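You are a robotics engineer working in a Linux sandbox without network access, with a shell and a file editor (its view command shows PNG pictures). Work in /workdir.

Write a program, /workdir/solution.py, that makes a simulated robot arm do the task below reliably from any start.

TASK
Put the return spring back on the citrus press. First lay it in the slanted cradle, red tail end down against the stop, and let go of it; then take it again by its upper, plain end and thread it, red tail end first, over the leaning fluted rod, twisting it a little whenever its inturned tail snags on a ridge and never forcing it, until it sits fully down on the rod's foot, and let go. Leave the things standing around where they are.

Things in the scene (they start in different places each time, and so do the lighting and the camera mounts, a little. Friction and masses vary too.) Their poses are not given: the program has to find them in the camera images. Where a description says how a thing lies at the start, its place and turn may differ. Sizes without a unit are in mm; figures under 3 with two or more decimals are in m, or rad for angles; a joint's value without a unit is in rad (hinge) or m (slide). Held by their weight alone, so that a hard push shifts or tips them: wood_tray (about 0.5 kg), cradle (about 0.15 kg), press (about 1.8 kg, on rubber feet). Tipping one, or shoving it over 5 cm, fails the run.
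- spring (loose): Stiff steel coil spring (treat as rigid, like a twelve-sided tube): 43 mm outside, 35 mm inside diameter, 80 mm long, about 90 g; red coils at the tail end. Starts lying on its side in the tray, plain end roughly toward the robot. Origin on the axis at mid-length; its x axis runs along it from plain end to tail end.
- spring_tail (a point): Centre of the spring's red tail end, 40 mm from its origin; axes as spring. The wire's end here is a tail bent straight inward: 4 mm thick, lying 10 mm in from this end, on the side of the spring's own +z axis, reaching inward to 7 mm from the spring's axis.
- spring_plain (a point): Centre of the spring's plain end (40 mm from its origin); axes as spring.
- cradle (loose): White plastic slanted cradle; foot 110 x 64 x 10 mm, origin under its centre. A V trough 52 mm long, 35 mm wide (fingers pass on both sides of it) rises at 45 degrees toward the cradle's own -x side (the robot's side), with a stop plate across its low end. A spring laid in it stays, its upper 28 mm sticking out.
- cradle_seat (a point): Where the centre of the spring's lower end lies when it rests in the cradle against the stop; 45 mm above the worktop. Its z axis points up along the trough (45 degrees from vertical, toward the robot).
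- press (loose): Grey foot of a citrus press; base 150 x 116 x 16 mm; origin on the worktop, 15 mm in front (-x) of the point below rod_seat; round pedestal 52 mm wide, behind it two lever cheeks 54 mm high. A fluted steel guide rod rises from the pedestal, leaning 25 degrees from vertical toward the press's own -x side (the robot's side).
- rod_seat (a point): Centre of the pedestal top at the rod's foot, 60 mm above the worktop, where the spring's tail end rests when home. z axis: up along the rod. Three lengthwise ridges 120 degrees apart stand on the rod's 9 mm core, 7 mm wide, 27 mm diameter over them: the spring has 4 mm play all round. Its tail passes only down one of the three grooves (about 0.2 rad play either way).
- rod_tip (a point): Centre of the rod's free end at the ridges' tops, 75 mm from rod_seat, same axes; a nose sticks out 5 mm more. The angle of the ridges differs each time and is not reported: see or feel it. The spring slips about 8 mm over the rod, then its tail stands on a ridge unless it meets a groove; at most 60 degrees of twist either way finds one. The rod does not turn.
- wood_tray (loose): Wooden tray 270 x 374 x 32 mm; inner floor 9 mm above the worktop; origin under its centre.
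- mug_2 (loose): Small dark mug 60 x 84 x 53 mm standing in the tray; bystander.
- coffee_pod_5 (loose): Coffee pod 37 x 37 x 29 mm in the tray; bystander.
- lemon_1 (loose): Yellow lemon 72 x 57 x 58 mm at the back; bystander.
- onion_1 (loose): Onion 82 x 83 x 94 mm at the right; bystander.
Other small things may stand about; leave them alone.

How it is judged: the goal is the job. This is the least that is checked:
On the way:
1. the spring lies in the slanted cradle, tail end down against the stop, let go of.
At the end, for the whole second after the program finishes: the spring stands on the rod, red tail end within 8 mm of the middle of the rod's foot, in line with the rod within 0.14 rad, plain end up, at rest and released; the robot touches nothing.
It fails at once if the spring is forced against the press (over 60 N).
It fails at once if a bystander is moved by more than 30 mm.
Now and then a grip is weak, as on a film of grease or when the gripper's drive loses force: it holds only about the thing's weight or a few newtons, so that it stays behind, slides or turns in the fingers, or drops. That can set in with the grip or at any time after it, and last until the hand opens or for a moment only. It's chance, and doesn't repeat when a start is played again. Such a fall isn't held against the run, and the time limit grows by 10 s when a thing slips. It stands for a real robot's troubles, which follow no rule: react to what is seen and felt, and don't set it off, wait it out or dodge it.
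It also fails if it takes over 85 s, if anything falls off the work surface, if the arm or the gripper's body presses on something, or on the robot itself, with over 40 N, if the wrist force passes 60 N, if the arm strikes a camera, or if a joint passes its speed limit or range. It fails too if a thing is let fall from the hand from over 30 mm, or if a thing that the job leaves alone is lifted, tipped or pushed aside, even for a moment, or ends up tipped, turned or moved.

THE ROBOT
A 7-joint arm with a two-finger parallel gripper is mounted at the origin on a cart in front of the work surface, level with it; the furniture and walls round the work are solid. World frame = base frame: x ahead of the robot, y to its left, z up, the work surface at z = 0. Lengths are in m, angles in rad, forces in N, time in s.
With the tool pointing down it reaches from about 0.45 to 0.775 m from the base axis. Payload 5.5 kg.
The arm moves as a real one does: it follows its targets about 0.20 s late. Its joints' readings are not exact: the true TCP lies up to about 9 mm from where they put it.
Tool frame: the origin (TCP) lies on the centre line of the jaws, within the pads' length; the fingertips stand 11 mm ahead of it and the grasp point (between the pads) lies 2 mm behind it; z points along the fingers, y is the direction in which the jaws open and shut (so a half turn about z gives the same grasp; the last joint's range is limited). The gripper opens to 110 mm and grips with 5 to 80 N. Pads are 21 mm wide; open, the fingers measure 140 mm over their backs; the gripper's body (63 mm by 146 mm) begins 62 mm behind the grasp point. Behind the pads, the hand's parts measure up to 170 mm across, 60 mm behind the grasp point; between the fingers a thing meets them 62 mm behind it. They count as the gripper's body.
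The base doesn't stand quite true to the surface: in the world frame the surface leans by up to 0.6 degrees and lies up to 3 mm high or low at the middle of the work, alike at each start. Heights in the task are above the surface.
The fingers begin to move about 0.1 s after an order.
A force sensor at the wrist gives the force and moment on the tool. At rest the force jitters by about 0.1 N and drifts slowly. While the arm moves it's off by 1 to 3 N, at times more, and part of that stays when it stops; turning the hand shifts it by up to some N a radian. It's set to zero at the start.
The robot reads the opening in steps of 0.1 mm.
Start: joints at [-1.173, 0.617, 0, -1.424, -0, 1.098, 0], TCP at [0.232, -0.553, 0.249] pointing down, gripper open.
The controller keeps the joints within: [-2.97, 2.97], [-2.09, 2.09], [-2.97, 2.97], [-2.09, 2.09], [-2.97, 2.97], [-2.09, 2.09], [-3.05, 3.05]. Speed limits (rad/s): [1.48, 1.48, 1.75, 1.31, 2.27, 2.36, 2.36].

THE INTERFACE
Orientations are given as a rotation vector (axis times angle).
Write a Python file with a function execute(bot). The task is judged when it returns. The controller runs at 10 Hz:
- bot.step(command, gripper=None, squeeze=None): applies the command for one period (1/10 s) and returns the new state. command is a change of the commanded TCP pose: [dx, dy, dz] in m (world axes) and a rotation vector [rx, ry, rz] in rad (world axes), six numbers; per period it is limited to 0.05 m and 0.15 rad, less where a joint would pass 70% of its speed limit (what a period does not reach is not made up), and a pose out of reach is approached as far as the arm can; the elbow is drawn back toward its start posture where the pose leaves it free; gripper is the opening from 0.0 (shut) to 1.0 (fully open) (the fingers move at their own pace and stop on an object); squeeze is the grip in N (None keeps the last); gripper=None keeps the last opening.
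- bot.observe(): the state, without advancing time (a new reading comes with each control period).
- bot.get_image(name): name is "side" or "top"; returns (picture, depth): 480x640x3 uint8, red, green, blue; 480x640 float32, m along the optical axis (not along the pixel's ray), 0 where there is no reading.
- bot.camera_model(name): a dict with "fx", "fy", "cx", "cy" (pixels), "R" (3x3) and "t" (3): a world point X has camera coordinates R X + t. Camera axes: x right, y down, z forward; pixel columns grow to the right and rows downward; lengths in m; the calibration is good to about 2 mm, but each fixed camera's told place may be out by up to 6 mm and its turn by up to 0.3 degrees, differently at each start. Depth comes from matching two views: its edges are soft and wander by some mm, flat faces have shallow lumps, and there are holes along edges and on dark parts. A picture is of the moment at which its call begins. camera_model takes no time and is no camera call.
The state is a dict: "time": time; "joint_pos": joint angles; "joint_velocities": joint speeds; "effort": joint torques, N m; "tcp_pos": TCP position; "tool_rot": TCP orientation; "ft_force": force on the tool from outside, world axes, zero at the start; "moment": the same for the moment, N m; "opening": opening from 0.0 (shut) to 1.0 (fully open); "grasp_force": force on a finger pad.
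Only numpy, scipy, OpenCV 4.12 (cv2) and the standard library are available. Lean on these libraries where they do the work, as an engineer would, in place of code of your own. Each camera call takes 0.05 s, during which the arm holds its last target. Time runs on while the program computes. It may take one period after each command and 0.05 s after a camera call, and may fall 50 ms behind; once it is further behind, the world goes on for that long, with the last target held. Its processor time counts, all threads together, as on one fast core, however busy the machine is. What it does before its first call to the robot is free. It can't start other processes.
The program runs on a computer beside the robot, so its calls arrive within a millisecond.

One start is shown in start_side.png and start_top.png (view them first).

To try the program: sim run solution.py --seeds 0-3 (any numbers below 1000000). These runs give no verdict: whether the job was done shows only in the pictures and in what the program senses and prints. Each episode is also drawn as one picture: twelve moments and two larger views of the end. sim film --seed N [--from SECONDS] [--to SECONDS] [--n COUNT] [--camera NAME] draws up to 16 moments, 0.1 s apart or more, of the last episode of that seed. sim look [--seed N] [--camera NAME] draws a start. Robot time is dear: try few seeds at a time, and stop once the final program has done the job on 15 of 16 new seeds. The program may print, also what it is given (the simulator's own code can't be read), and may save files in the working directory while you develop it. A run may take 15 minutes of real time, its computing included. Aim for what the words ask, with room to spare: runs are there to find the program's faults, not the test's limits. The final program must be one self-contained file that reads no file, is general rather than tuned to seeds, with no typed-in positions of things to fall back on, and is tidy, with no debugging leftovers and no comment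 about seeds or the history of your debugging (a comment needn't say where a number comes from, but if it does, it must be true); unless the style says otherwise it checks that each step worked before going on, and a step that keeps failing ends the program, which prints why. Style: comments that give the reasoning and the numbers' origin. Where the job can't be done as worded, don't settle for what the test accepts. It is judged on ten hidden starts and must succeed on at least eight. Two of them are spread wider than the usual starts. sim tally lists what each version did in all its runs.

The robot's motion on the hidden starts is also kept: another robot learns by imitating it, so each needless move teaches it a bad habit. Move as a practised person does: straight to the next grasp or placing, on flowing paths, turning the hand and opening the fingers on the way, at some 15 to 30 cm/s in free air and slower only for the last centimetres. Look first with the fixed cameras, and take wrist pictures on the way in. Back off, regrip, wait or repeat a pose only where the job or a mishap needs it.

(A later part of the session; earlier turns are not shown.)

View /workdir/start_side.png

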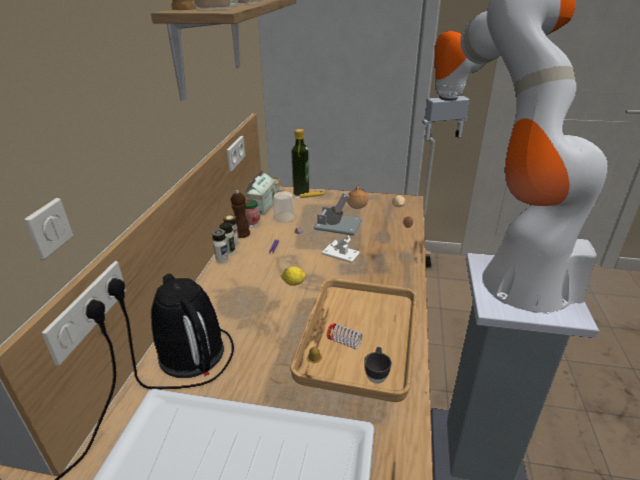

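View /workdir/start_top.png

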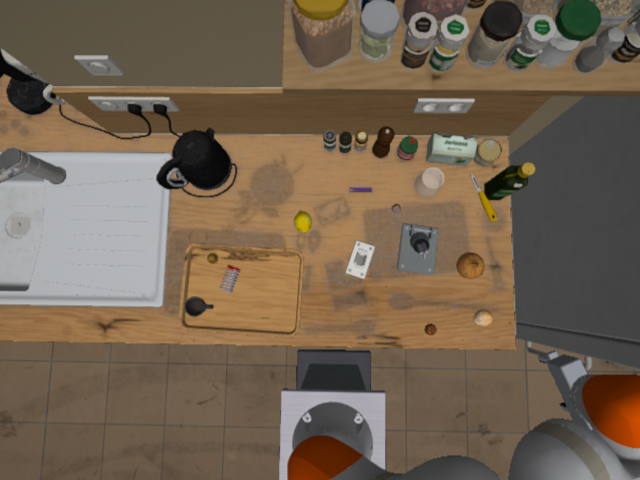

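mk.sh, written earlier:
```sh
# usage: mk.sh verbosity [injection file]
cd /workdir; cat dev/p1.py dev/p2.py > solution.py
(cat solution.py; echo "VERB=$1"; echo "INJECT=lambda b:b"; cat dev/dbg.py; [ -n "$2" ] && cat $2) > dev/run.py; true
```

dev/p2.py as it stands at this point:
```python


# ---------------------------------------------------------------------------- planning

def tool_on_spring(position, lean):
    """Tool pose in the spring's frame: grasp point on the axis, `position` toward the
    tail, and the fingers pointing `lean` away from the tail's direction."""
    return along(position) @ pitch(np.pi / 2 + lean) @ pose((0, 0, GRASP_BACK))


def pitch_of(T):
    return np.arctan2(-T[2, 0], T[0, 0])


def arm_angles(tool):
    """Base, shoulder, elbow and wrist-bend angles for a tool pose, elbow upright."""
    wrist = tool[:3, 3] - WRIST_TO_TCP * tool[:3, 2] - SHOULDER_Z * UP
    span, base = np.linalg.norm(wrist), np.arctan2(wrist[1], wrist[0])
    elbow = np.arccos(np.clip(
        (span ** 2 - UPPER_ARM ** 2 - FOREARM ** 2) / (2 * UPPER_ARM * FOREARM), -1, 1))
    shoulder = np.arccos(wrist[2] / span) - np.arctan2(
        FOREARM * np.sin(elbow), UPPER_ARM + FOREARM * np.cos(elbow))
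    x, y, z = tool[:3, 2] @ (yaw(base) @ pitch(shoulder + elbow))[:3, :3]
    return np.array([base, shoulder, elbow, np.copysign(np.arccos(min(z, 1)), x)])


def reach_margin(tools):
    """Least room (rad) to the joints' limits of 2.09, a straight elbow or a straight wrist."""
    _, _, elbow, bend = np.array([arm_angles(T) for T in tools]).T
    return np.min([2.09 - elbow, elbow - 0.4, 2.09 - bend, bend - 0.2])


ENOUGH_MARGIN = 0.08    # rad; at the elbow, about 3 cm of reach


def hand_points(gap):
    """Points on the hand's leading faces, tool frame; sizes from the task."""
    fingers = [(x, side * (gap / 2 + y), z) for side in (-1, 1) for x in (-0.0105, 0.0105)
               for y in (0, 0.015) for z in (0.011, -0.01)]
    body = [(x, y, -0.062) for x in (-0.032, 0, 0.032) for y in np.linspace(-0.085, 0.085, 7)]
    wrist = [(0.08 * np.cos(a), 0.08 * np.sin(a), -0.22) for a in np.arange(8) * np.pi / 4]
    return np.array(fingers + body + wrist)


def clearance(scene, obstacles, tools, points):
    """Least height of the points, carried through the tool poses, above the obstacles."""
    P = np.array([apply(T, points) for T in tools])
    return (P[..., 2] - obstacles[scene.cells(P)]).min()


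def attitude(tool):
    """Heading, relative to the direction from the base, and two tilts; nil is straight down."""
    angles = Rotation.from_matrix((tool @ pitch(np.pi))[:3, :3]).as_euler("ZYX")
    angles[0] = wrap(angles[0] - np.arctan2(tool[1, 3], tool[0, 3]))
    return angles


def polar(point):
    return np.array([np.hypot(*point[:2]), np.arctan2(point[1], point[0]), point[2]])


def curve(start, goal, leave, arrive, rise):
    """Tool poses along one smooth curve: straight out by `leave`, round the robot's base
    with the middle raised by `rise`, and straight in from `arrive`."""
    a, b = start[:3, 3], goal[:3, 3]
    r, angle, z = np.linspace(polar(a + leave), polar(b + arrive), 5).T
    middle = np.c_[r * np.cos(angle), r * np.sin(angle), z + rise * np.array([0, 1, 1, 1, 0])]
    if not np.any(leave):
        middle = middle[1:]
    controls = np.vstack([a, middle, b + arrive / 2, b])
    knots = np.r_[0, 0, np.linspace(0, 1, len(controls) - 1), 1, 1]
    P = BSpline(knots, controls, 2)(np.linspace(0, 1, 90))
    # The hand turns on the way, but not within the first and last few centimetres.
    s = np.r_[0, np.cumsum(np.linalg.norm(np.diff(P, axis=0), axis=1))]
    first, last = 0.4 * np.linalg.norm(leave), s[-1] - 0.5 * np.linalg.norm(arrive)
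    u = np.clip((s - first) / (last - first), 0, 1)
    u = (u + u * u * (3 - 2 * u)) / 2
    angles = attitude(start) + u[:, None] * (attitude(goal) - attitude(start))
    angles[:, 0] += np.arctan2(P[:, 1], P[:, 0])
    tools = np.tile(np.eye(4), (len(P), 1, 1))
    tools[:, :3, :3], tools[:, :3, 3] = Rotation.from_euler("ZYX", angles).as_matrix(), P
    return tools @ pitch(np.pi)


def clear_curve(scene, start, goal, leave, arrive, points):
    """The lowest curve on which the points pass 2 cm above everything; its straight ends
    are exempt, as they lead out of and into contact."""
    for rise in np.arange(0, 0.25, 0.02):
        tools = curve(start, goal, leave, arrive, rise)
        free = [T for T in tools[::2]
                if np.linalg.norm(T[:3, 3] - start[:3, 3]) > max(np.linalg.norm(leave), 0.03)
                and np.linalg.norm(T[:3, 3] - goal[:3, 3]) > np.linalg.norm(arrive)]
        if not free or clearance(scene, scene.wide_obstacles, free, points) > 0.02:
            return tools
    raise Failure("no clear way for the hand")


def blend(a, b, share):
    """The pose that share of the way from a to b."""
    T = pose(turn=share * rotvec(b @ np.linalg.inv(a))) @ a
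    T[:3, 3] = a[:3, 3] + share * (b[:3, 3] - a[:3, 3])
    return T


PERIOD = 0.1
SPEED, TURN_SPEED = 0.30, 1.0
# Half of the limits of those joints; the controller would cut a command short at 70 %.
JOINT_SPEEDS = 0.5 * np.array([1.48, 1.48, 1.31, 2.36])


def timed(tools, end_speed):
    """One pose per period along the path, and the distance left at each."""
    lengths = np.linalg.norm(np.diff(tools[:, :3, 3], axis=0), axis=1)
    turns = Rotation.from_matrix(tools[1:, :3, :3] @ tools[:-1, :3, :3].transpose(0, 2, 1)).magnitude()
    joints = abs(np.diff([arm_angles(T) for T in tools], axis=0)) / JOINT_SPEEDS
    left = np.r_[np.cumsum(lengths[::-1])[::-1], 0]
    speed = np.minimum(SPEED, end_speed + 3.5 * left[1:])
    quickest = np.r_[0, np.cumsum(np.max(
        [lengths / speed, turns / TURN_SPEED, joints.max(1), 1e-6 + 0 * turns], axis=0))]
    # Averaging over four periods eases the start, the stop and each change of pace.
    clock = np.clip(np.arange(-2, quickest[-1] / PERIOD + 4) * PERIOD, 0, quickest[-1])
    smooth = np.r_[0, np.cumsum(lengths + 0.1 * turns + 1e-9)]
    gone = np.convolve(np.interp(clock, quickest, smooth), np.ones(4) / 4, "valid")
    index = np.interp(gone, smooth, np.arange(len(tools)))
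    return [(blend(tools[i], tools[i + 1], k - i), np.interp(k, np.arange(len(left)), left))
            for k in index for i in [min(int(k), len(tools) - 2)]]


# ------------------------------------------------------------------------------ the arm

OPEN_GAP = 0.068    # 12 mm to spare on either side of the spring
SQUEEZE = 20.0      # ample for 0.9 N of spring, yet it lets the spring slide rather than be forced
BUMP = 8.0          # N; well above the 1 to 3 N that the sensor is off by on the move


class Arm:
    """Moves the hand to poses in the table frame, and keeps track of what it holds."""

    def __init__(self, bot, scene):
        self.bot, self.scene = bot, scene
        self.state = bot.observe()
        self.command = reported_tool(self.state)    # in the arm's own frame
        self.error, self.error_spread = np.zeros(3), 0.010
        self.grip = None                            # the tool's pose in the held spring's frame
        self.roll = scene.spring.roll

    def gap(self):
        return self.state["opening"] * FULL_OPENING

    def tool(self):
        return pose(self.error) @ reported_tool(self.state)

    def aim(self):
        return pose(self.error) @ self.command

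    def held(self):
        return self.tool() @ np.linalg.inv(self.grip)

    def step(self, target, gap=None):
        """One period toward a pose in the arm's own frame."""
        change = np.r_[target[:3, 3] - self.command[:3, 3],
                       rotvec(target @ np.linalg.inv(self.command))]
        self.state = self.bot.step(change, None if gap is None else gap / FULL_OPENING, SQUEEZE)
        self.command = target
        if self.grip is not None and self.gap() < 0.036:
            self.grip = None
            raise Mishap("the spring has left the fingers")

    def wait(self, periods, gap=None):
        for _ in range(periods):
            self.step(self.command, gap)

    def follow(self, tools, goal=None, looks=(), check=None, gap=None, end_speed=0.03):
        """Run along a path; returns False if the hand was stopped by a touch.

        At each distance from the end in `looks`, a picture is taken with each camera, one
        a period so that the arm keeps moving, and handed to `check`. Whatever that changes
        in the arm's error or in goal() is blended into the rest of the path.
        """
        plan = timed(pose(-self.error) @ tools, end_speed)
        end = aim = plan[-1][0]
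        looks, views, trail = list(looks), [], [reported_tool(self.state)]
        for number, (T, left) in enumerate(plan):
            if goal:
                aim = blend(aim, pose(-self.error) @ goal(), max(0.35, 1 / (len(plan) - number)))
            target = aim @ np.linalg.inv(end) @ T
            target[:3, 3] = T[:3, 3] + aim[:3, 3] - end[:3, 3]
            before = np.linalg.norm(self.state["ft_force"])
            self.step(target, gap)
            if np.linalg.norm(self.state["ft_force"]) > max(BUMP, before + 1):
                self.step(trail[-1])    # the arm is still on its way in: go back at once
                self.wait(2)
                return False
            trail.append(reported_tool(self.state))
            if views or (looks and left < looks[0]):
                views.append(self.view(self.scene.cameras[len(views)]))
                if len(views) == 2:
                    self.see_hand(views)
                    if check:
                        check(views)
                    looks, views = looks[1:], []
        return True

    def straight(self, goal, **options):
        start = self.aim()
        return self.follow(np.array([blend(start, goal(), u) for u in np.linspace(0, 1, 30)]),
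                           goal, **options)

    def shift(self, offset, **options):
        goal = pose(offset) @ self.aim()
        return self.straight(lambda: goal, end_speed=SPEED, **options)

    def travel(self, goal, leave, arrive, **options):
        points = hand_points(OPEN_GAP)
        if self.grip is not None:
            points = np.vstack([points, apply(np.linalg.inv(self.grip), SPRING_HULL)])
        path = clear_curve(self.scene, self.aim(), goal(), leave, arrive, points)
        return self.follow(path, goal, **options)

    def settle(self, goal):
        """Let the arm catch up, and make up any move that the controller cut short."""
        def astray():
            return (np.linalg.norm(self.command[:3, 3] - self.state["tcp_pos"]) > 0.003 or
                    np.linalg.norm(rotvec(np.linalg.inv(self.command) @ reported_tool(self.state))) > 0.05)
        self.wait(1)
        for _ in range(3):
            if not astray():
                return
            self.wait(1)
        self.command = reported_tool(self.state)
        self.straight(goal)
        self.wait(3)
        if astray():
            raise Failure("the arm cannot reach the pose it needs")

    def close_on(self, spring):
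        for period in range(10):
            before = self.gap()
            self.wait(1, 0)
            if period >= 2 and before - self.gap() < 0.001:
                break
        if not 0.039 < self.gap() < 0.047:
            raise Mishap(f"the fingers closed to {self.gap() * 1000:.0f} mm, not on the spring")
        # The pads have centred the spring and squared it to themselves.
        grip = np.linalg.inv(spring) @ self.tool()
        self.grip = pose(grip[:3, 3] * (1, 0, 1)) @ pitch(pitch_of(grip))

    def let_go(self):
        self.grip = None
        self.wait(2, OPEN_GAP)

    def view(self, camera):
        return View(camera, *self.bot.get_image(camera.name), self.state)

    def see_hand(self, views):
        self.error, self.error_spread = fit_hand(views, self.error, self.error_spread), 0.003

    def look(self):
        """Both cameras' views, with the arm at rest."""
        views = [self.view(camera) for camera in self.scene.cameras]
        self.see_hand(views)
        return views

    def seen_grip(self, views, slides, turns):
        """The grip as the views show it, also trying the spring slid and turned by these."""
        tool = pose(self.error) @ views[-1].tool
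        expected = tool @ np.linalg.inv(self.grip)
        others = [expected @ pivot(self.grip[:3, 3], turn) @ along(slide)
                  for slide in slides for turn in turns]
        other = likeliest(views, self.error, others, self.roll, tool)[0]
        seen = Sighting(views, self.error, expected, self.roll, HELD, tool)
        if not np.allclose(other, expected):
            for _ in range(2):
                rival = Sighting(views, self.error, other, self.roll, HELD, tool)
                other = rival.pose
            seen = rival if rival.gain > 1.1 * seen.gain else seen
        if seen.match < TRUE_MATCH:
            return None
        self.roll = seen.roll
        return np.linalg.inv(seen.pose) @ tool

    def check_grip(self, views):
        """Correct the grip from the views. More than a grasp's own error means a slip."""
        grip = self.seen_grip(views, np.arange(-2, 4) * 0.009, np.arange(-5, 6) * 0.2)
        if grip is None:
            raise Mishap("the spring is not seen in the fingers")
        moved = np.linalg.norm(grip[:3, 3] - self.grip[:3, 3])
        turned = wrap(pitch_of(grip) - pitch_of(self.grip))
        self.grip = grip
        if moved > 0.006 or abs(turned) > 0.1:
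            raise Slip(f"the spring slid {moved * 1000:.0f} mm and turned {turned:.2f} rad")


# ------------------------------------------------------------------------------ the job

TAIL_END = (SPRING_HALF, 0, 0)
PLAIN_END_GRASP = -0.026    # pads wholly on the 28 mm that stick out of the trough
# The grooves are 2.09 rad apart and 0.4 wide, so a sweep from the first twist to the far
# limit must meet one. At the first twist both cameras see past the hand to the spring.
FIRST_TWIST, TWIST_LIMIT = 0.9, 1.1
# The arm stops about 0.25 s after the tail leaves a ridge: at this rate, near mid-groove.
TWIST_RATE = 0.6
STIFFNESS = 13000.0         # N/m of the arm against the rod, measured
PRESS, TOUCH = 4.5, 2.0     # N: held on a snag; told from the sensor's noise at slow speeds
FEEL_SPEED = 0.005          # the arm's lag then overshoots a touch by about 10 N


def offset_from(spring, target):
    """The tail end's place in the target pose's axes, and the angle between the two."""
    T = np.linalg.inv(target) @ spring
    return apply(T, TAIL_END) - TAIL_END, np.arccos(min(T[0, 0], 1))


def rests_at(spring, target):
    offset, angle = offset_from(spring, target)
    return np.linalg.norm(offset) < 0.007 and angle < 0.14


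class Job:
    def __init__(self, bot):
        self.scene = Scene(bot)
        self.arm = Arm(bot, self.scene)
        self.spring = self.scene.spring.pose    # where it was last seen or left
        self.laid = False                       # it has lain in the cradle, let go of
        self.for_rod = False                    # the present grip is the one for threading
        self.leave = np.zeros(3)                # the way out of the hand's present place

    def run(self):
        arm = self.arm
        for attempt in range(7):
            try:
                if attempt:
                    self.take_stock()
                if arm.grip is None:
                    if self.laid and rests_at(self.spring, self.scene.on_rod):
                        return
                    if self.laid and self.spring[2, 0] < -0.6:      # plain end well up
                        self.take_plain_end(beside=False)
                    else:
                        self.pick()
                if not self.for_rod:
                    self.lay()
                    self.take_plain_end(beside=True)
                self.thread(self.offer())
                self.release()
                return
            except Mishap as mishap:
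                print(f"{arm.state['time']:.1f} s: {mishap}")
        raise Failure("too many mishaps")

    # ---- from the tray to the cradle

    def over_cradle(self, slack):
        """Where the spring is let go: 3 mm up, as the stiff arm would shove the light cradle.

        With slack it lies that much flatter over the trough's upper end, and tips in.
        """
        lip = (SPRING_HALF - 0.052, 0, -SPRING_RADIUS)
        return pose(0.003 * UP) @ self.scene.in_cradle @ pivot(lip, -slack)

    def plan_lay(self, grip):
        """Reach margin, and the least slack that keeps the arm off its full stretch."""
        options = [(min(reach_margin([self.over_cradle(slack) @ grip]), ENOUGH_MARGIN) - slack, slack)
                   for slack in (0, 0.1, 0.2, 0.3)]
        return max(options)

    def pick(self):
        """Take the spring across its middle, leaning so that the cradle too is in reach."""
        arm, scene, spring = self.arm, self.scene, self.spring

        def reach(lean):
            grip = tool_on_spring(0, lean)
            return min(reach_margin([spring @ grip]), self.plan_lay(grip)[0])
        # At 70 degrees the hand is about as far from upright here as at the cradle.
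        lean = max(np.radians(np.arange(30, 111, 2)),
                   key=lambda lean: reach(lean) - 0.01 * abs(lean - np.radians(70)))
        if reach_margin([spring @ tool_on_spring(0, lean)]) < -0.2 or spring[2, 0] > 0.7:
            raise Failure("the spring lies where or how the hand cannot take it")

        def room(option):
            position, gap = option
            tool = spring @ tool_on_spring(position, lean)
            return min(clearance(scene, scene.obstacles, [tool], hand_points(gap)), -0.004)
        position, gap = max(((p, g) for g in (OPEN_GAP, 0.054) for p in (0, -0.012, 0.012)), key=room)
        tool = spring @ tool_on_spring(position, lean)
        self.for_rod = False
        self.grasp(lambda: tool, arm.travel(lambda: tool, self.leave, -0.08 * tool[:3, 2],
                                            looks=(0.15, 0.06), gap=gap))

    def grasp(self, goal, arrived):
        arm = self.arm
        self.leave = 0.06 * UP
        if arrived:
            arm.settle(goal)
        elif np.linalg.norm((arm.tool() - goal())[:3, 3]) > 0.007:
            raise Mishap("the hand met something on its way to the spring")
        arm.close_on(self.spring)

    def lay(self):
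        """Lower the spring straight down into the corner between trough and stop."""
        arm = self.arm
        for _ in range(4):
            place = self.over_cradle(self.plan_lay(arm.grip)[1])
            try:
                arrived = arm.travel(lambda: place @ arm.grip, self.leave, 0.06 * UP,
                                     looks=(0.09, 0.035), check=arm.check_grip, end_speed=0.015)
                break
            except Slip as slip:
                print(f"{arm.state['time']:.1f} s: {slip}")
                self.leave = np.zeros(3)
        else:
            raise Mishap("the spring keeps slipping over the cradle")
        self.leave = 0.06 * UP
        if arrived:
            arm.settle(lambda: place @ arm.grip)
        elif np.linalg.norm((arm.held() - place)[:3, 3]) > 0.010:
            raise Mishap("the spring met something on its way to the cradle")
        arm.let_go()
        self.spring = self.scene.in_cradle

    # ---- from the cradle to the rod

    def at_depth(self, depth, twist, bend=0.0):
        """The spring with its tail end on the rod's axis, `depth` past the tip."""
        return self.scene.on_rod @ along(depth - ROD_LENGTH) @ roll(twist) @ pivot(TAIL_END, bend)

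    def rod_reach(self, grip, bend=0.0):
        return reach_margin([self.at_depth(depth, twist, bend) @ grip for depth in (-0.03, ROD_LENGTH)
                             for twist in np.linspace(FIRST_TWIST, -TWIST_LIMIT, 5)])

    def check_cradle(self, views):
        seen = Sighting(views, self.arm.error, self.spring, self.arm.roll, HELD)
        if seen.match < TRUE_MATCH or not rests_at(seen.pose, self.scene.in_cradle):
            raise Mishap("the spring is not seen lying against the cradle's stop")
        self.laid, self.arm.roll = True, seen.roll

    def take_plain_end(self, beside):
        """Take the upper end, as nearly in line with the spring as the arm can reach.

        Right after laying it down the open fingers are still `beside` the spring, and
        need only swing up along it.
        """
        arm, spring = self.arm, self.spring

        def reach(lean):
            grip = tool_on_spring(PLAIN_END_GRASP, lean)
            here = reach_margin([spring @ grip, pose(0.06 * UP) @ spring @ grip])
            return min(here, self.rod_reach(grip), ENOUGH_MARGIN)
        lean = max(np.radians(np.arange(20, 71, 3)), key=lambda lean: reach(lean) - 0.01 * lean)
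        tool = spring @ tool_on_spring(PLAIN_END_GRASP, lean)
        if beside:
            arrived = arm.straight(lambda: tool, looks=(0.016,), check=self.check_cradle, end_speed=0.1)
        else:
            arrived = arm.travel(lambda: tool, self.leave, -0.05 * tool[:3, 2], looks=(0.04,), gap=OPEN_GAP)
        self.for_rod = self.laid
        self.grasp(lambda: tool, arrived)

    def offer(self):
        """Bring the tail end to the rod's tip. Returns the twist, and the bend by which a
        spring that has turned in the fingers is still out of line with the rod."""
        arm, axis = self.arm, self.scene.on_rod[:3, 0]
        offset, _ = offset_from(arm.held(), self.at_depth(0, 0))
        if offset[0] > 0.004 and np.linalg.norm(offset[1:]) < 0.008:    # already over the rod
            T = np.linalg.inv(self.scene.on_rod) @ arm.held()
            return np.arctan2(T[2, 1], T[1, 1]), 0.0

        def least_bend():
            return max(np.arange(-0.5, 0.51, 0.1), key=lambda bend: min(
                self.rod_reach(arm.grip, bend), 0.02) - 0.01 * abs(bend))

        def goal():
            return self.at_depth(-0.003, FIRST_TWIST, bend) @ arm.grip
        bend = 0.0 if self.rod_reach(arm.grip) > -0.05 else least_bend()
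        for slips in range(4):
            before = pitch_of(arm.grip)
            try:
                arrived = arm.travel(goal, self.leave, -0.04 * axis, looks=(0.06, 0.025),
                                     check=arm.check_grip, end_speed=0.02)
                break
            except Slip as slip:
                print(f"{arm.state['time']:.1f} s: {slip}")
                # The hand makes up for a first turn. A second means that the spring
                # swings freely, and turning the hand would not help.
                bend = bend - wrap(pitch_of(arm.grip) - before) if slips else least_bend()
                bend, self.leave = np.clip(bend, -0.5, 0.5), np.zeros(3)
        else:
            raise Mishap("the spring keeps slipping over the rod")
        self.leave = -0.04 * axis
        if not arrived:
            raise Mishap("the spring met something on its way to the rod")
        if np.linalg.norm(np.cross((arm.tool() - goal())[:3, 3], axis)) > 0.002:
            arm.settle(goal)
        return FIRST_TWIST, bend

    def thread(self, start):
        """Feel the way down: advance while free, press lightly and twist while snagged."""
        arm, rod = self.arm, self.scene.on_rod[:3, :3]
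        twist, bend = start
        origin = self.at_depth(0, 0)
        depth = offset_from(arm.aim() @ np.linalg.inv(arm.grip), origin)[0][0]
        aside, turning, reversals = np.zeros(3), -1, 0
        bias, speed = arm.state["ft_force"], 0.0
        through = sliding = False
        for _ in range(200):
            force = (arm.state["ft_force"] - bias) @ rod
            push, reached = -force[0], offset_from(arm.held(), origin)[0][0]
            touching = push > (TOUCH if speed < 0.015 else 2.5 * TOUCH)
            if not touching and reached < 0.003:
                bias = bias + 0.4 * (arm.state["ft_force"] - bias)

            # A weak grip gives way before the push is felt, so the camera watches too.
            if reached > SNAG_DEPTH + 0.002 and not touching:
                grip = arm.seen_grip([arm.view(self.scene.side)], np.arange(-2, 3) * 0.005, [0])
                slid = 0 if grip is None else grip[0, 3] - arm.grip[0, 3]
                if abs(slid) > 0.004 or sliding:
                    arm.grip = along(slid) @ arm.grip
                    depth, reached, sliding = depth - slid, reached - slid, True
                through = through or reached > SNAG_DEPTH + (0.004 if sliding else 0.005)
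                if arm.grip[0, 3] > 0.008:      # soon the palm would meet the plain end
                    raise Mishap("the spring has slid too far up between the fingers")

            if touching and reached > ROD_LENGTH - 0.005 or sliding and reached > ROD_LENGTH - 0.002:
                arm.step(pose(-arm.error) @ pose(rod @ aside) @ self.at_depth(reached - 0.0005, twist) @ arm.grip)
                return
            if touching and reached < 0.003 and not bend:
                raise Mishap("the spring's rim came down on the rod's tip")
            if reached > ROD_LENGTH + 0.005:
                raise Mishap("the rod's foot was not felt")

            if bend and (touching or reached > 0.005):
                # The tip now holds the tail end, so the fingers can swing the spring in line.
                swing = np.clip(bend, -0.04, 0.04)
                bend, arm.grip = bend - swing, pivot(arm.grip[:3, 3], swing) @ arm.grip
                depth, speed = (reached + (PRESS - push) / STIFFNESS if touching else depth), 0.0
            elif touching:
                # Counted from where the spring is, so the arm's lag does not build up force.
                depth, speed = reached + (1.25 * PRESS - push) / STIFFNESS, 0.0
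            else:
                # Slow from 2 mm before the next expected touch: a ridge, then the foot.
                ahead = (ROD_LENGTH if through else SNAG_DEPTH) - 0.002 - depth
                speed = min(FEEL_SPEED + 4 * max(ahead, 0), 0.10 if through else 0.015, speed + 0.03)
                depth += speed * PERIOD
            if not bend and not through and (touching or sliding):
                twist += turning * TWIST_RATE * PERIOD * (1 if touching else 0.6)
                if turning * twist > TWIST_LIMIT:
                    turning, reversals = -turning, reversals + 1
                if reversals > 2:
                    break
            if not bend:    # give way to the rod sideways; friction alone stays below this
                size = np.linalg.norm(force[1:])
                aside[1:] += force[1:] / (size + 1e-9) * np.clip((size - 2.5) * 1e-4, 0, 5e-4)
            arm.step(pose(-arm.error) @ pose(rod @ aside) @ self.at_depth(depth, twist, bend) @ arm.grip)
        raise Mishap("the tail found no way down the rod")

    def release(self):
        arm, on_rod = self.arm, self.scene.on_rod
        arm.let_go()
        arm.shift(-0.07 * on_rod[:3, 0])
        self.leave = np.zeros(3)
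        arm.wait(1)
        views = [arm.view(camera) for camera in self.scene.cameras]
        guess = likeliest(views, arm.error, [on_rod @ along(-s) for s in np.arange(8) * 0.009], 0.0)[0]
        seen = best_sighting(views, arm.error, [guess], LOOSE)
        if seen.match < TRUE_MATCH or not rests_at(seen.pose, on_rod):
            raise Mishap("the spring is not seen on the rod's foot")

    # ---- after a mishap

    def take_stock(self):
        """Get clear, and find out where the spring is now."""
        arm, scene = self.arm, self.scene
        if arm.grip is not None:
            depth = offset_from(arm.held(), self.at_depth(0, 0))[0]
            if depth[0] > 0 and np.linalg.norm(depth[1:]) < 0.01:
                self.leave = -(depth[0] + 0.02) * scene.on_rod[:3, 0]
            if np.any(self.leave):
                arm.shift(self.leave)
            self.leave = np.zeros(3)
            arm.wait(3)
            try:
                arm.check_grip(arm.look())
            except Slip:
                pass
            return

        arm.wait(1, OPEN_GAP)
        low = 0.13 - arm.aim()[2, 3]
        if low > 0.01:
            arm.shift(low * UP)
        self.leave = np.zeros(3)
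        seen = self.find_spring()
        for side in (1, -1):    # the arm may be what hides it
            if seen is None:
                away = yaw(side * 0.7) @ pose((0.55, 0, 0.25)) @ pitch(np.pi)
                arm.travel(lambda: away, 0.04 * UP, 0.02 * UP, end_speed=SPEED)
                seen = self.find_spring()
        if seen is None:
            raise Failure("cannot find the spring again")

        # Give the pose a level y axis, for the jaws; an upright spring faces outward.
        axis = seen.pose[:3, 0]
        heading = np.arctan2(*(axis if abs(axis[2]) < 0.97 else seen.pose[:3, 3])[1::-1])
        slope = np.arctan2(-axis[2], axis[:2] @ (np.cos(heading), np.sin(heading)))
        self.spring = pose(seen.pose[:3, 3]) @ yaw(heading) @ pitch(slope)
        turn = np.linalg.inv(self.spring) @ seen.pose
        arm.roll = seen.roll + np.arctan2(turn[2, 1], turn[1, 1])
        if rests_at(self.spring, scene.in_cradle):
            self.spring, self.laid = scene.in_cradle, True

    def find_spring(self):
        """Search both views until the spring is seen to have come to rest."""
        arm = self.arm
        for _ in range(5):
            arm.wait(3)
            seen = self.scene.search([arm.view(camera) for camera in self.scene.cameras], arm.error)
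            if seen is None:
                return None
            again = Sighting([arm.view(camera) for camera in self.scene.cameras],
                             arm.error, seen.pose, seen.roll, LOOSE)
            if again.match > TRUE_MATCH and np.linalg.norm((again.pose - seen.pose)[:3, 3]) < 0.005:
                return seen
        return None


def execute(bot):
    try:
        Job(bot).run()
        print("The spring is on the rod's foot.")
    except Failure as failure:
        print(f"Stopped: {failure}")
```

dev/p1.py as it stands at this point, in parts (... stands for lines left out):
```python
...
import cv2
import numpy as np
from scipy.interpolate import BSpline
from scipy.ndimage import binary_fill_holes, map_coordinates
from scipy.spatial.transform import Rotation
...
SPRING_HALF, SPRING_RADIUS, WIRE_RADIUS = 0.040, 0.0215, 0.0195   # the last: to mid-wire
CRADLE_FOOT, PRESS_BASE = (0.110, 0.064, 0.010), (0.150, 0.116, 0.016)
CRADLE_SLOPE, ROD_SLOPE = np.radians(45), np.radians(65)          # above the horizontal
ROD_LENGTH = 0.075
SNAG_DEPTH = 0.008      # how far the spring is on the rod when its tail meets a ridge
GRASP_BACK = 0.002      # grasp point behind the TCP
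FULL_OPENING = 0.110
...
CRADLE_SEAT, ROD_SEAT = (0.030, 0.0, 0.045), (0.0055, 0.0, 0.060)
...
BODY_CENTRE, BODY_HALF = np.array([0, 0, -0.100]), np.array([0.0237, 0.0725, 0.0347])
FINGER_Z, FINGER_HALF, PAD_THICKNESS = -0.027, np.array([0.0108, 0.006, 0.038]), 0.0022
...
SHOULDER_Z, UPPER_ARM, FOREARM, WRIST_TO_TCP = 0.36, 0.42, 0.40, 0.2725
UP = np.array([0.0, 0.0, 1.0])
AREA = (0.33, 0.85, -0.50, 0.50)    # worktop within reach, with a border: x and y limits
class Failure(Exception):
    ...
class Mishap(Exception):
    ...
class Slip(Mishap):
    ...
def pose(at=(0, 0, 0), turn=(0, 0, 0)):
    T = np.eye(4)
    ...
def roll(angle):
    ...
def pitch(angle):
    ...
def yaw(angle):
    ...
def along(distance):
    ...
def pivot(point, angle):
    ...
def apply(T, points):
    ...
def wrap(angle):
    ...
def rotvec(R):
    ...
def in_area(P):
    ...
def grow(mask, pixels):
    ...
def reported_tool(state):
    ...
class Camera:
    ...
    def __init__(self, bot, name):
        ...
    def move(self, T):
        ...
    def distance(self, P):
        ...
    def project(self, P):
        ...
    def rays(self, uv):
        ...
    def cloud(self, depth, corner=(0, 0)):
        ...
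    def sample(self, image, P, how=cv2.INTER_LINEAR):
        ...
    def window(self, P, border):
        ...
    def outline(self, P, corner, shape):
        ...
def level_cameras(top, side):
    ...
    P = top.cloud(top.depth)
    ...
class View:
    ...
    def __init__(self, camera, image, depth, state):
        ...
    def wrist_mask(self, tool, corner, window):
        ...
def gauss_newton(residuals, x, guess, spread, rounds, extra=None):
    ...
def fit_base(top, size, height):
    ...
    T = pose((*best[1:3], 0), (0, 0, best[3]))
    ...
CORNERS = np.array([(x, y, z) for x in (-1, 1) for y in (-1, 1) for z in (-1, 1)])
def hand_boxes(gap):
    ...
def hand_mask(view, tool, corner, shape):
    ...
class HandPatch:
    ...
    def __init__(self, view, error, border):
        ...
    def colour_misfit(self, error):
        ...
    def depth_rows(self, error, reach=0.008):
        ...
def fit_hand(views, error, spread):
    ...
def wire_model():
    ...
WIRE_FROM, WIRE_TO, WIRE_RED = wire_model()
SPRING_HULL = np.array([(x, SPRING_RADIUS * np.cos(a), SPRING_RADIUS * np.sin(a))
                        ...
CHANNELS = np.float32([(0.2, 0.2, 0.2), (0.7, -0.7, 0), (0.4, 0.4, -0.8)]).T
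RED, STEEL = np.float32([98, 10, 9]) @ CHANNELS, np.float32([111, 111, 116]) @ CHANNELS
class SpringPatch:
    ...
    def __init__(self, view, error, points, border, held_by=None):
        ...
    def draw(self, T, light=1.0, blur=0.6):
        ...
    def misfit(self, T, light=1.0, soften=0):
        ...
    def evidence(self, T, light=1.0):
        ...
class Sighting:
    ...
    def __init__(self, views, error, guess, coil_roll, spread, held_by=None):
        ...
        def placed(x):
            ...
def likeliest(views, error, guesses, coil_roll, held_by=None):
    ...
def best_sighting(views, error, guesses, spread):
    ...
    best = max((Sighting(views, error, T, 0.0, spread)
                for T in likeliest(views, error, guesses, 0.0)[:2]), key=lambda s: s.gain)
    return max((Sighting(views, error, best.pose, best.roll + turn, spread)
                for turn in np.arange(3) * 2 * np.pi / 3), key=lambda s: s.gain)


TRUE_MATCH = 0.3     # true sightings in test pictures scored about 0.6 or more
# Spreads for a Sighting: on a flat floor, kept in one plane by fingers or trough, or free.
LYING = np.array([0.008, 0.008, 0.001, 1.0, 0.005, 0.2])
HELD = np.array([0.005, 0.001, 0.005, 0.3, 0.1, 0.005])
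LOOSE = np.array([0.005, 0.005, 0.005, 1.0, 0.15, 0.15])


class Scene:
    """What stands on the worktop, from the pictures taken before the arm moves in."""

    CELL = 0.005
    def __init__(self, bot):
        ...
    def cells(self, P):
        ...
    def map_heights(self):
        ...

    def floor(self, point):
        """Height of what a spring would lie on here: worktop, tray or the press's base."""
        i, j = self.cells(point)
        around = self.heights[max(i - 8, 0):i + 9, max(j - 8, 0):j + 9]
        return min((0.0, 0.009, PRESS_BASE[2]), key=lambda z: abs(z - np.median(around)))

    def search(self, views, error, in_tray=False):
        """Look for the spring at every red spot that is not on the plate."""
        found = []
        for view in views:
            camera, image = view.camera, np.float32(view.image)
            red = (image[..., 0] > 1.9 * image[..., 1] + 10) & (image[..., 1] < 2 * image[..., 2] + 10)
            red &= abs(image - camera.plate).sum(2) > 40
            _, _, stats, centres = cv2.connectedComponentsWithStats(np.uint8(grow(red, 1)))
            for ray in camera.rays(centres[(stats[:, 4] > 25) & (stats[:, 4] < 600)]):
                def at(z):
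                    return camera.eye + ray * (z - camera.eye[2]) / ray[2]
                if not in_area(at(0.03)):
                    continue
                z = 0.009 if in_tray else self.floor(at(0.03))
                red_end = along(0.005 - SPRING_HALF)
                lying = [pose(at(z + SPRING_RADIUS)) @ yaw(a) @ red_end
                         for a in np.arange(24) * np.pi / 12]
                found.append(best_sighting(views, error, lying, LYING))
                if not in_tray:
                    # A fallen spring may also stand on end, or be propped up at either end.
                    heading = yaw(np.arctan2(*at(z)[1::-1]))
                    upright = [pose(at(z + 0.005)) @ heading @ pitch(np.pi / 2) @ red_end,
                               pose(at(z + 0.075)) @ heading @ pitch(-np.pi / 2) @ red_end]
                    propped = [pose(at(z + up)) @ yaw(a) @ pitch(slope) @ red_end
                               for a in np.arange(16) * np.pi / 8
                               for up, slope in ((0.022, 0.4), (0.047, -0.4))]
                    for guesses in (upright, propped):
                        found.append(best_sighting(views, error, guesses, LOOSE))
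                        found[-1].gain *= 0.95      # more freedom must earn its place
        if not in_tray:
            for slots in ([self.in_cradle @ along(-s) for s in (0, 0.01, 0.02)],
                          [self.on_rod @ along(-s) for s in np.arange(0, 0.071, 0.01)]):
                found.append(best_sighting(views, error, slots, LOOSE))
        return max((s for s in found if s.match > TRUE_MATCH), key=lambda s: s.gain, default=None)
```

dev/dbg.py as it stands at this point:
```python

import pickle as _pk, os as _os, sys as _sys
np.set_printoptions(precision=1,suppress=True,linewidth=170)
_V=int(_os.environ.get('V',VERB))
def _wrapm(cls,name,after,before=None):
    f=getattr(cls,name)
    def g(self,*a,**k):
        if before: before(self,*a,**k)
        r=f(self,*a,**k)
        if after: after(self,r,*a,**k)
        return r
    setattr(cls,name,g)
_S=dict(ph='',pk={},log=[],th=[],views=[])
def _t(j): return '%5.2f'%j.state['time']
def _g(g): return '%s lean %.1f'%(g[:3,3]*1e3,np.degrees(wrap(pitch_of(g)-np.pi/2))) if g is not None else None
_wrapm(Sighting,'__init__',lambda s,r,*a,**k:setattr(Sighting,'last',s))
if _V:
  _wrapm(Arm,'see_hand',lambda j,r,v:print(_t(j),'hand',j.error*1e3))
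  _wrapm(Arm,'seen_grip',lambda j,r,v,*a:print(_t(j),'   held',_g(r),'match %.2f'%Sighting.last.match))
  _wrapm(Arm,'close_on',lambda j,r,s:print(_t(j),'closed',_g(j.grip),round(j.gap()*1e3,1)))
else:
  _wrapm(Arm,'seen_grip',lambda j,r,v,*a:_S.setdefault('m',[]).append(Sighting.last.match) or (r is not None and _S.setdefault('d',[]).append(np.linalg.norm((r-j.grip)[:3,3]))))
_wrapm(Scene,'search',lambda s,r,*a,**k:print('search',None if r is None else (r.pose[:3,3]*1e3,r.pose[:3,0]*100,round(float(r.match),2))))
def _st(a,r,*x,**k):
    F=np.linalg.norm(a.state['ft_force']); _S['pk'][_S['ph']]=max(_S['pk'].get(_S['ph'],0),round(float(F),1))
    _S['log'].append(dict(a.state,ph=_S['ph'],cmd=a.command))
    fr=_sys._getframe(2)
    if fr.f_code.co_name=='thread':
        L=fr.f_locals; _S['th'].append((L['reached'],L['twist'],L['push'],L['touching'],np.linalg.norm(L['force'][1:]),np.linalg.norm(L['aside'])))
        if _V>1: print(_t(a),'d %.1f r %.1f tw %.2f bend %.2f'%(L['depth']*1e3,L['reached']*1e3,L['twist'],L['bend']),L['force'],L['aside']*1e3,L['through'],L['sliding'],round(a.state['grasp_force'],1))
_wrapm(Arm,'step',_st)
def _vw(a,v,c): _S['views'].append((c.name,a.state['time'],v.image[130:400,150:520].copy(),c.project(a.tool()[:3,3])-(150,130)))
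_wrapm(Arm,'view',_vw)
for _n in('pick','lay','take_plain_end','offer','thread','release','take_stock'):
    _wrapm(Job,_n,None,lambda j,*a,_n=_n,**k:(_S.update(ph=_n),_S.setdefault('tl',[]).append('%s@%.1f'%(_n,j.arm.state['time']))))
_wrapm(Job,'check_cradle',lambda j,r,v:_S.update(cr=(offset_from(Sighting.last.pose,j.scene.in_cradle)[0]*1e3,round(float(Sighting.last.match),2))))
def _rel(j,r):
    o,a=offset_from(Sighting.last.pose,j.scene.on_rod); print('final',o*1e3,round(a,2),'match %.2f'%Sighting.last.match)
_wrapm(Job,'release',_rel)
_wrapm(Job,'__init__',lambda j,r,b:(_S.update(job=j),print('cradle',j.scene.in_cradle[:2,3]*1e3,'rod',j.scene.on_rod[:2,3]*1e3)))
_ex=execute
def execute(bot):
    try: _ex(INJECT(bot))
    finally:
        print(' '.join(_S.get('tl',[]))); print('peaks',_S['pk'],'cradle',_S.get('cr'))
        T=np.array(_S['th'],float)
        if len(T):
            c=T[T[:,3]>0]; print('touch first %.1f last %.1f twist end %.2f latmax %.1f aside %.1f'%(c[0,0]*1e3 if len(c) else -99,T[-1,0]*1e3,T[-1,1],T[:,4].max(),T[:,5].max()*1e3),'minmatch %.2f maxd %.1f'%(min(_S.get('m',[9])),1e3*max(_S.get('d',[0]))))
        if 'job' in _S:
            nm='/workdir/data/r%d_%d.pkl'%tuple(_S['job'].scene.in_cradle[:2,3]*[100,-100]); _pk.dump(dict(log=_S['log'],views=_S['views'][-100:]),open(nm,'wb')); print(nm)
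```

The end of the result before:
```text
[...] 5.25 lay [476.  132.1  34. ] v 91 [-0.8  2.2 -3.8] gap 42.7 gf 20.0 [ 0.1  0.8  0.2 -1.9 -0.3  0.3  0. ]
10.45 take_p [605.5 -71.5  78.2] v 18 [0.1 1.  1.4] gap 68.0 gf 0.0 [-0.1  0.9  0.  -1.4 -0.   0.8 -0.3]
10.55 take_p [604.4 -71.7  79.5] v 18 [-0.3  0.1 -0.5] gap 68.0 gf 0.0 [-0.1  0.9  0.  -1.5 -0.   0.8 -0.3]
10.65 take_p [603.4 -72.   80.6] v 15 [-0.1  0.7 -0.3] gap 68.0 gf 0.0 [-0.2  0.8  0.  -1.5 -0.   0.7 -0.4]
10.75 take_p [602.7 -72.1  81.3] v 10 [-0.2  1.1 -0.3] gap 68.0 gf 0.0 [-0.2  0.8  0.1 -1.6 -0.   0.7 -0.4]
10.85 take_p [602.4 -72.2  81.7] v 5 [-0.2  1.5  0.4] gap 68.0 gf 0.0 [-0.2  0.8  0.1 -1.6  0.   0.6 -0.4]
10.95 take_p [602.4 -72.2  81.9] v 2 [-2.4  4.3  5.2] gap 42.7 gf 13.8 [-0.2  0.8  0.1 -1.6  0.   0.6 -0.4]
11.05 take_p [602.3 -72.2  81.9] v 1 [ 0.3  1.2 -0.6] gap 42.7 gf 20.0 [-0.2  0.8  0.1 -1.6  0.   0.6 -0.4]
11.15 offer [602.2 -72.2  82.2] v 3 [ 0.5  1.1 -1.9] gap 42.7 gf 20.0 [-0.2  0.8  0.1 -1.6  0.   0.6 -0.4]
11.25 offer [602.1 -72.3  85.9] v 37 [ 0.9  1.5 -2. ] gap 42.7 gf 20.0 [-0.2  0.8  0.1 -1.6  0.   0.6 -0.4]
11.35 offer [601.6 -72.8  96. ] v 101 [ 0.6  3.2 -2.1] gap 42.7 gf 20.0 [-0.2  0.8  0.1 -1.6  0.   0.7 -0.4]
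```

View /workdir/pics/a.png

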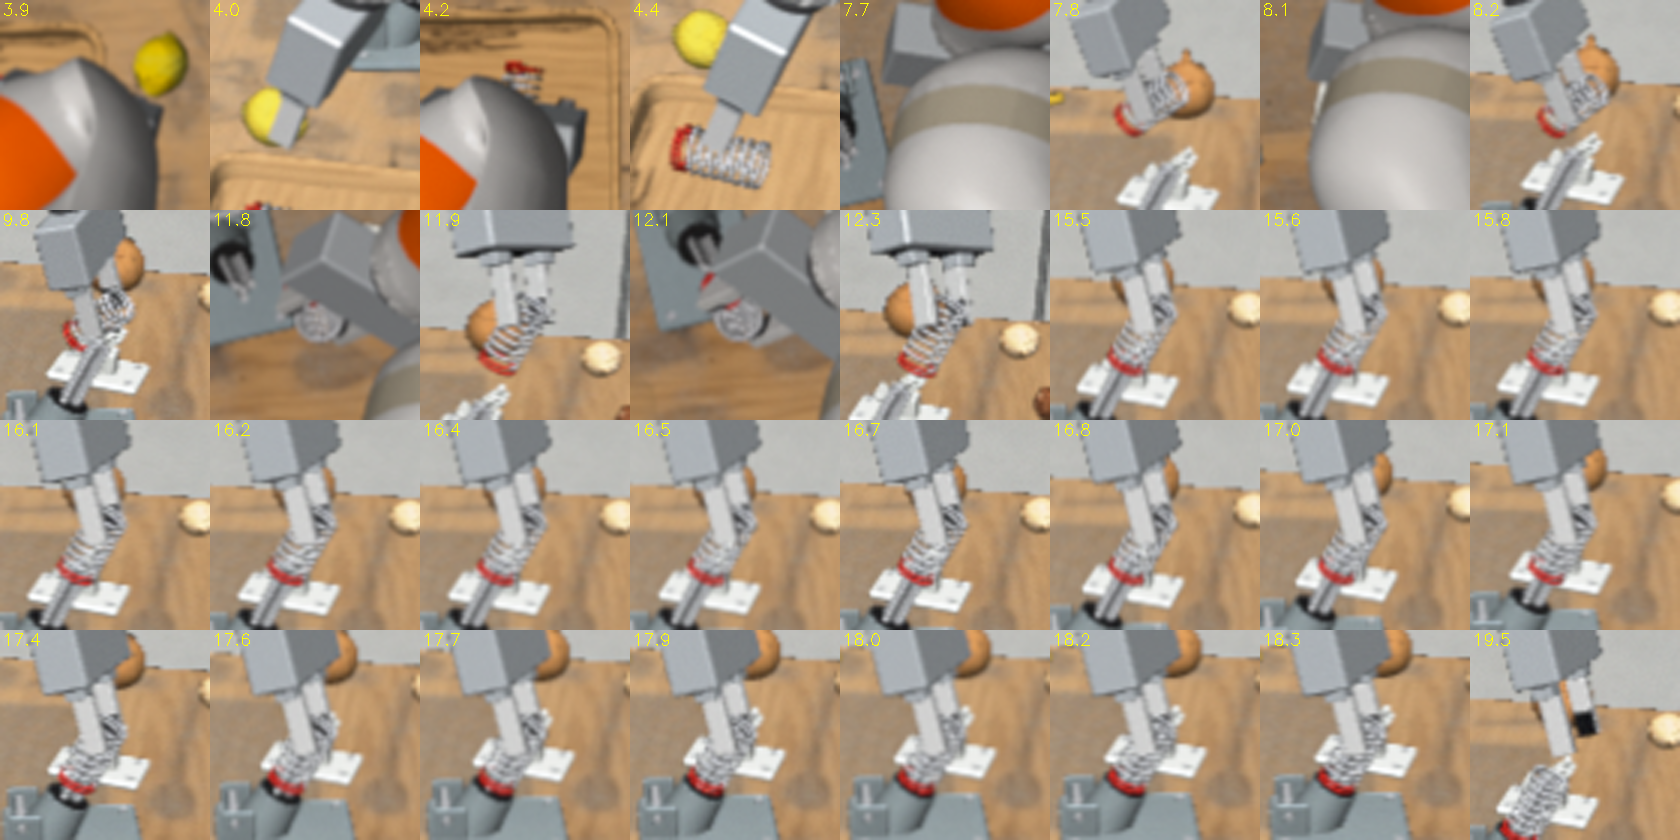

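```bash
cd /workdir; python3 - <<'E'
s=open('dev/p2.py').read()
def rep(a,b):
    global s
    assert a in s,a
    s=s.replace(a,b)
rep("other = likeliest(views, self.error,","other = likeliest(views[-1:], self.error,")
rep("np.arange(-2, 4) * 0.009, np.arange(-5, 6) * 0.2)","np.arange(-1, 4) * 0.009, np.arange(-4, 5) * 0.22)")
rep('''        through = sliding = False
''','''        through = sliding = False
        # Depths at which a touch is due, ridge then foot. They are seen to about 2 mm.
        ridge, foot, follow_on = (SNAG_DEPTH - 0.002, SNAG_DEPTH + 0.002), ROD_LENGTH - 0.004, 0
''')
rep('''                depth, speed = reached + (1.25 * PRESS - push) / STIFFNESS, 0.0
''','''                depth, speed = reached + (1.25 * PRESS - push) / STIFFNESS, 0.0
                if not through:
                    ridge, follow_on = (reached - 0.001, reached + 0.001), 3
''')
rep('''                # Slow from 2 mm before the next expected touch: a ridge, then the foot.
                ahead = (ROD_LENGTH if through else SNAG_DEPTH) - 0.002 - depth
                speed = min(FEEL_SPEED + 4 * max(ahead, 0), 0.10 if through else 0.015, speed + 0.03)
''','''                if through:
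                    speed = min(FEEL_SPEED + 5 * max(foot - depth, 0), 0.12, speed + 0.04)
                elif sliding:
                    speed = FEEL_SPEED
                else:
                    speed = min(FEEL_SPEED + 5 * max(ridge[0] - depth, 0), 0.015) + min(
                        8 * max(reached - ridge[1], 0), 0.015)
''')
rep('''            if not bend and not through and (touching or sliding):
                twist += turning * TWIST_RATE * PERIOD * (1 if touching else 0.6)
''','''            if not bend and not through and (follow_on or sliding):
                # The twist runs on a little, from the ridge's edge toward mid-groove.
                twist += turning * TWIST_RATE * PERIOD * (1 if touching else 0.7)
                follow_on = max(follow_on - 1, 0)
''')
rep("SNAG_DEPTH + (0.004 if sliding else 0.005)","SNAG_DEPTH + 0.004")
rep("# The arm stops about 0.25 s after the tail leaves a ridge: at this rate, near mid-groove.\nTWIST_RATE = 0.6","TWIST_RATE = 0.6            # with the arm's lag, well short of overrunning a groove")
rep("FEEL_SPEED = 0.005 ","FEEL_SPEED = 0.004 ")
rep("seen = best_sighting(views, arm.error, [guess], LOOSE)","seen = best_sighting(views, arm.error, [guess], ON_ROD)")
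open('dev/p2.py','w').write(s)
s=open('dev/p1.py').read()
rep("LOOSE = np","ON_ROD = np.array([0.005, 0.002, 0.002, 1.0, 0.04, 0.04])\nLOOSE = np")
rep("# Spreads for a Sighting: on a flat floor, kept in one plane by fingers or trough, or free.","# Spreads for a Sighting: on a floor, kept in a plane by fingers or trough, on the rod, free.")
rep('''            for slots in ([self.in_cradle @ along(-s) for s in (0, 0.01, 0.02)],
                          [self.on_rod @ along(-s) for s in np.arange(0, 0.071, 0.01)]):
                found.append(best_sighting(views, error, slots, LOOSE))
''','''            in_cradle = [self.in_cradle @ along(-s) for s in (0, 0.01, 0.02)]
            found += [best_sighting(views, error, in_cradle, HELD), self.search_rod(views, error)]
''')
rep('''    def search(self''','''    def search_rod(self, views, error):
        places = [self.on_rod @ along(-s) for s in np.arange(0, ROD_LENGTH, 0.007)]
        return best_sighting(views, error, places, ON_ROD)

    def search(self''')
open('dev/p1.py','w').write(s)
s=open('dev/p2.py').read()
rep('''        views = [arm.view(camera) for camera in self.scene.cameras]
        guess = likeliest(views, arm.error, [on_rod @ along(-s) for s in np.arange(8) * 0.009], 0.0)[0]
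        seen = best_sighting(views, arm.error, [guess], ON_ROD)
''','''        seen = self.scene.search_rod([arm.view(camera) for camera in self.scene.cameras], arm.error)
''')
open('dev/p2.py','w').write(s)
s=open('dev/dbg.py').read()
rep("_wrapm(Job,'release',_rel)","_wrapm(Scene,'search_rod',lambda s,r,*a:print('rod',offset_from(r.pose,s.on_rod)[0]*1e3,round(offset_from(r.pose,s.on_rod)[1],2),'match %.2f'%r.match))")
open('dev/dbg.py','w').write(s)
E
sh dev/mk.sh 0; sim run dev/run.py --seeds 3-10 | grep -v drawn
```

```text
seed 3: ran (20.62 s, 0.42 s of it while the program computed)
  peaks (forces smoothed over 0.04 s; joint_speed as a share of its limit): {'wrist_N': 6.66, 'joint_speed': 0.63}
  printed:
    search (array([566.9, 257.9,  30.2]), array([ 98.9, -14.6,   0.1]), 1.12)
    cradle [ 642.2 -131.5] rod [ 503.5 -242. ]
    rod [-1.5  0.2 -1.4] 0.01 match 0.96
    The spring is on the rod's foot.
    pick@0.6 lay@5.5 take_plain_end@8.9 offer@11.2 thread@13.5 release@18.2
    peaks {'pick': 3.9, 'lay': 4.6, 'take_plain_end': 5.8, 'offer': 4.0, 'thread': 7.5, 'release': 2.7} cradle (array([-0.5, -0. ,  1.2]), 0.68)
    touch first 73.1 last 73.1 twist end 0.90 latmax 1.0 aside 0.0 minmatch 0.58 maxd 3.5
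    /workdir/data/r64_13.pkl
seed 4: ran (21.04 s, 0.44 s of it while the program computed)
  peaks (forces smoothed over 0.04 s; joint_speed as a share of its limit): {'wrist_N': 21.21, 'joint_speed': 0.63}
  printed:
    search (array([504. , 250.5,  30.4]), array([100. ,  -2.3,   0.1]), 1.28)
    cradle [579.7 -28.3] rod [ 633.1 -229. ]
    rod [-0.6  0.2 -0.2] 0.03 match 0.95
    The spring is on the rod's foot.
    pick@0.7 lay@5.5 take_plain_end@9.7 offer@11.9 thread@14.2 release@18.7
    peaks {'pick': 3.6, 'lay': 21.2, 'take_plain_end': 4.0, 'offer': 3.9, 'thread': 6.5, 'release': 6.2} cradle (array([-0.3,  0. , -1.3]), 0.81)
    touch first 73.8 last 73.8 twist end 0.90 latmax 1.3 aside 0.0 minmatch 0.47 maxd 3.2
    /workdir/data/r57_2.pkl
seed 5: ran (20.4 s, 0.4 s of it while the program computed)
  peaks (forces smoothed over 0.04 s; joint_speed as a share of its limit): {'wrist_N': 6.78, 'joint_speed': 0.5}
  printed:
    search (array([601.4, 266.6,  30.4]), array([93.4, 35.8, -0. ]), 1.12)
    cradle [ 482.3 -168. ] rod [ 652.  -149.7]
    rod [-1.5  0.7 -2.8] 0.03 match 0.76
    The spring is on the rod's foot.
    pick@0.6 lay@5.5 take_plain_end@8.9 offer@10.6 thread@13.0 release@18.0
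    peaks {'pick': 4.4, 'lay': 4.3, 'take_plain_end': 2.6, 'offer': 3.3, 'thread': 7.4, 'release': 3.3} cradle (array([0.2, 0. , 0.6]), 0.94)
    touch first 73.8 last 73.8 twist end 0.90 latmax 1.5 aside 0.0 minmatch 0.75 maxd 2.8
    /workdir/data/r48_16.pkl
seed 6: stopped at 19.91 s: the force at the wrist passed 60 N (19.91 s, 0.4 s of it while the program computed)
  peaks (forces smoothed over 0.04 s; joint_speed as a share of its limit): {'wrist_N': 62.28, 'joint_speed': 0.67}
  printed:
    search (array([445.9, 198.3,  30.4]), array([ 97.2, -23.6,   0. ]), 1.07)
    cradle [480.6 -70.9] rod [ 583.  -213.1]
    7.9 s: the spring met something on its way to the cradle
    10.3 s: the spring met something on its way to the cradle
    12.7 s: the spring met something on its way to the cradle
    15.1 s: the spring met something on its way to the cradle
    17.6 s: the spring met something on its way to the cradle
    pick@0.7 lay@5.2 take_stock@7.9 lay@8.7 take_stock@10.3 lay@11.1 take_stock@12.7 lay@13.5 take_stock@15.1 lay@15.9 take_stock@17.6 lay@18.4
    peaks {'pick': 7.4, 'lay': 71.4, 'take_stock': 25.7} cradle None
    /workdir/data/r48_7.pkl
seed 7: ran (21.77 s, 0.52 s of it while the program computed)
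  peaks (forces smoothed over 0.04 s; joint_speed as a share of its limit): {'wrist_N': 35.8, 'joint_speed': 0.69}
  printed:
    search (array([448. , 324.5,  30.6]), array([ 83. , -55.8,   0. ]), 0.97)
    cradle [ 489.3 -152.9] rod [514. -12.]
    rod [-0.1  1.1 -1.4] 0.07 match 0.80
    The spring is on the rod's foot.
    pick@0.7 lay@5.8 take_plain_end@9.7 offer@12.3 thread@14.5 release@19.4
    peaks {'pick': 4.5, 'lay': 36.3, 'take_plain_end': 2.6, 'offer': 3.9, 'thread': 8.4, 'release': 2.1} cradle (array([ 0.6,  0.1, -3.8]), 0.99)
    touch first 73.4 last 73.4 twist end 0.90 latmax 1.2 aside 0.0 minmatch 0.71 maxd 4.8
    /workdir/data/r48_15.pkl
seed 8: ran (21.43 s, 0.43 s of it while the program computed)
  peaks (forces smoothed over 0.04 s; joint_speed as a share of its limit): {'wrist_N': 24.64, 'joint_speed': 0.65}
  printed:
    search (array([471.2, 275.7,  30.4]), array([99.9,  4.9,  0.1]), 1.19)
    cradle [527.7 -68.6] rod [ 601.9 -364.6]
    rod [-0.4  1.7 -2. ] 0.04 match 0.95
    The spring is on the rod's foot.
    pick@0.7 lay@5.6 take_plain_end@8.8 offer@11.8 thread@14.5 release@19.1
    peaks {'pick': 4.5, 'lay': 25.9, 'take_plain_end': 2.8, 'offer': 4.1, 'thread': 9.9, 'release': 2.9} cradle (array([-0.1,  0.1, -3.3]), 0.81)
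    touch first 6.0 last 72.1 twist end 0.47 latmax 1.8 aside 0.0 minmatch 0.43 maxd 3.6
    /workdir/data/r52_6.pkl
seed 9: ran (20.77 s, 0.42 s of it while the program computed)
  peaks (forces smoothed over 0.04 s; joint_speed as a share of its limit): {'wrist_N': 9.27, 'joint_speed': 0.58}
  printed:
    search (array([623. , 280.3,  30.3]), array([ 98.4, -17.8,   0.1]), 1.12)
    cradle [ 467.  -134.3] rod [ 624.  -127.8]
    rod [-0.4  2.6 -1.5] 0.04 match 0.76
    The spring is on the rod's foot.
    pick@0.7 lay@5.7 take_plain_end@9.1 offer@10.7 thread@13.2 release@18.4
    peaks {'pick': 4.4, 'lay': 3.9, 'take_plain_end': 3.5, 'offer': 4.0, 'thread': 9.9, 'release': 3.3} cradle (array([0.3, 0. , 0.1]), 0.93)
    touch first 7.0 last 73.3 twist end 0.40 latmax 1.7 aside 0.0 minmatch 0.59 maxd 2.4
    /workdir/data/r46_13.pkl
seed 10: ran (19.96 s, 0.51 s of it while the program computed)
  peaks (forces smoothed over 0.04 s; joint_speed as a share of its limit): {'wrist_N': 7.8, 'joint_speed': 0.64}
  printed:
    search (array([588.4, 274.6,  30.2]), array([ 99.2, -12.9,   0.1]), 1.01)
    cradle [454.8 -81.7] rod [ 505.7 -322.7]
    rod [-1.8 -1.4 -4.2] 0.03 match 0.91
    The spring is on the rod's foot.
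    pick@0.7 lay@5.7 take_plain_end@8.9 offer@10.3 thread@13.0 release@17.6
    peaks {'pick': 3.6, 'lay': 4.3, 'take_plain_end': 2.5, 'offer': 3.6, 'thread': 8.3, 'release': 2.1} cradle (array([-0.8,  0. , -0.7]), 0.8)
    touch first 72.5 last 72.5 twist end 0.90 latmax 2.0 aside 0.0 minmatch 0.31 maxd 2.4
    /workdir/data/r45_8.pkl
8 run
```

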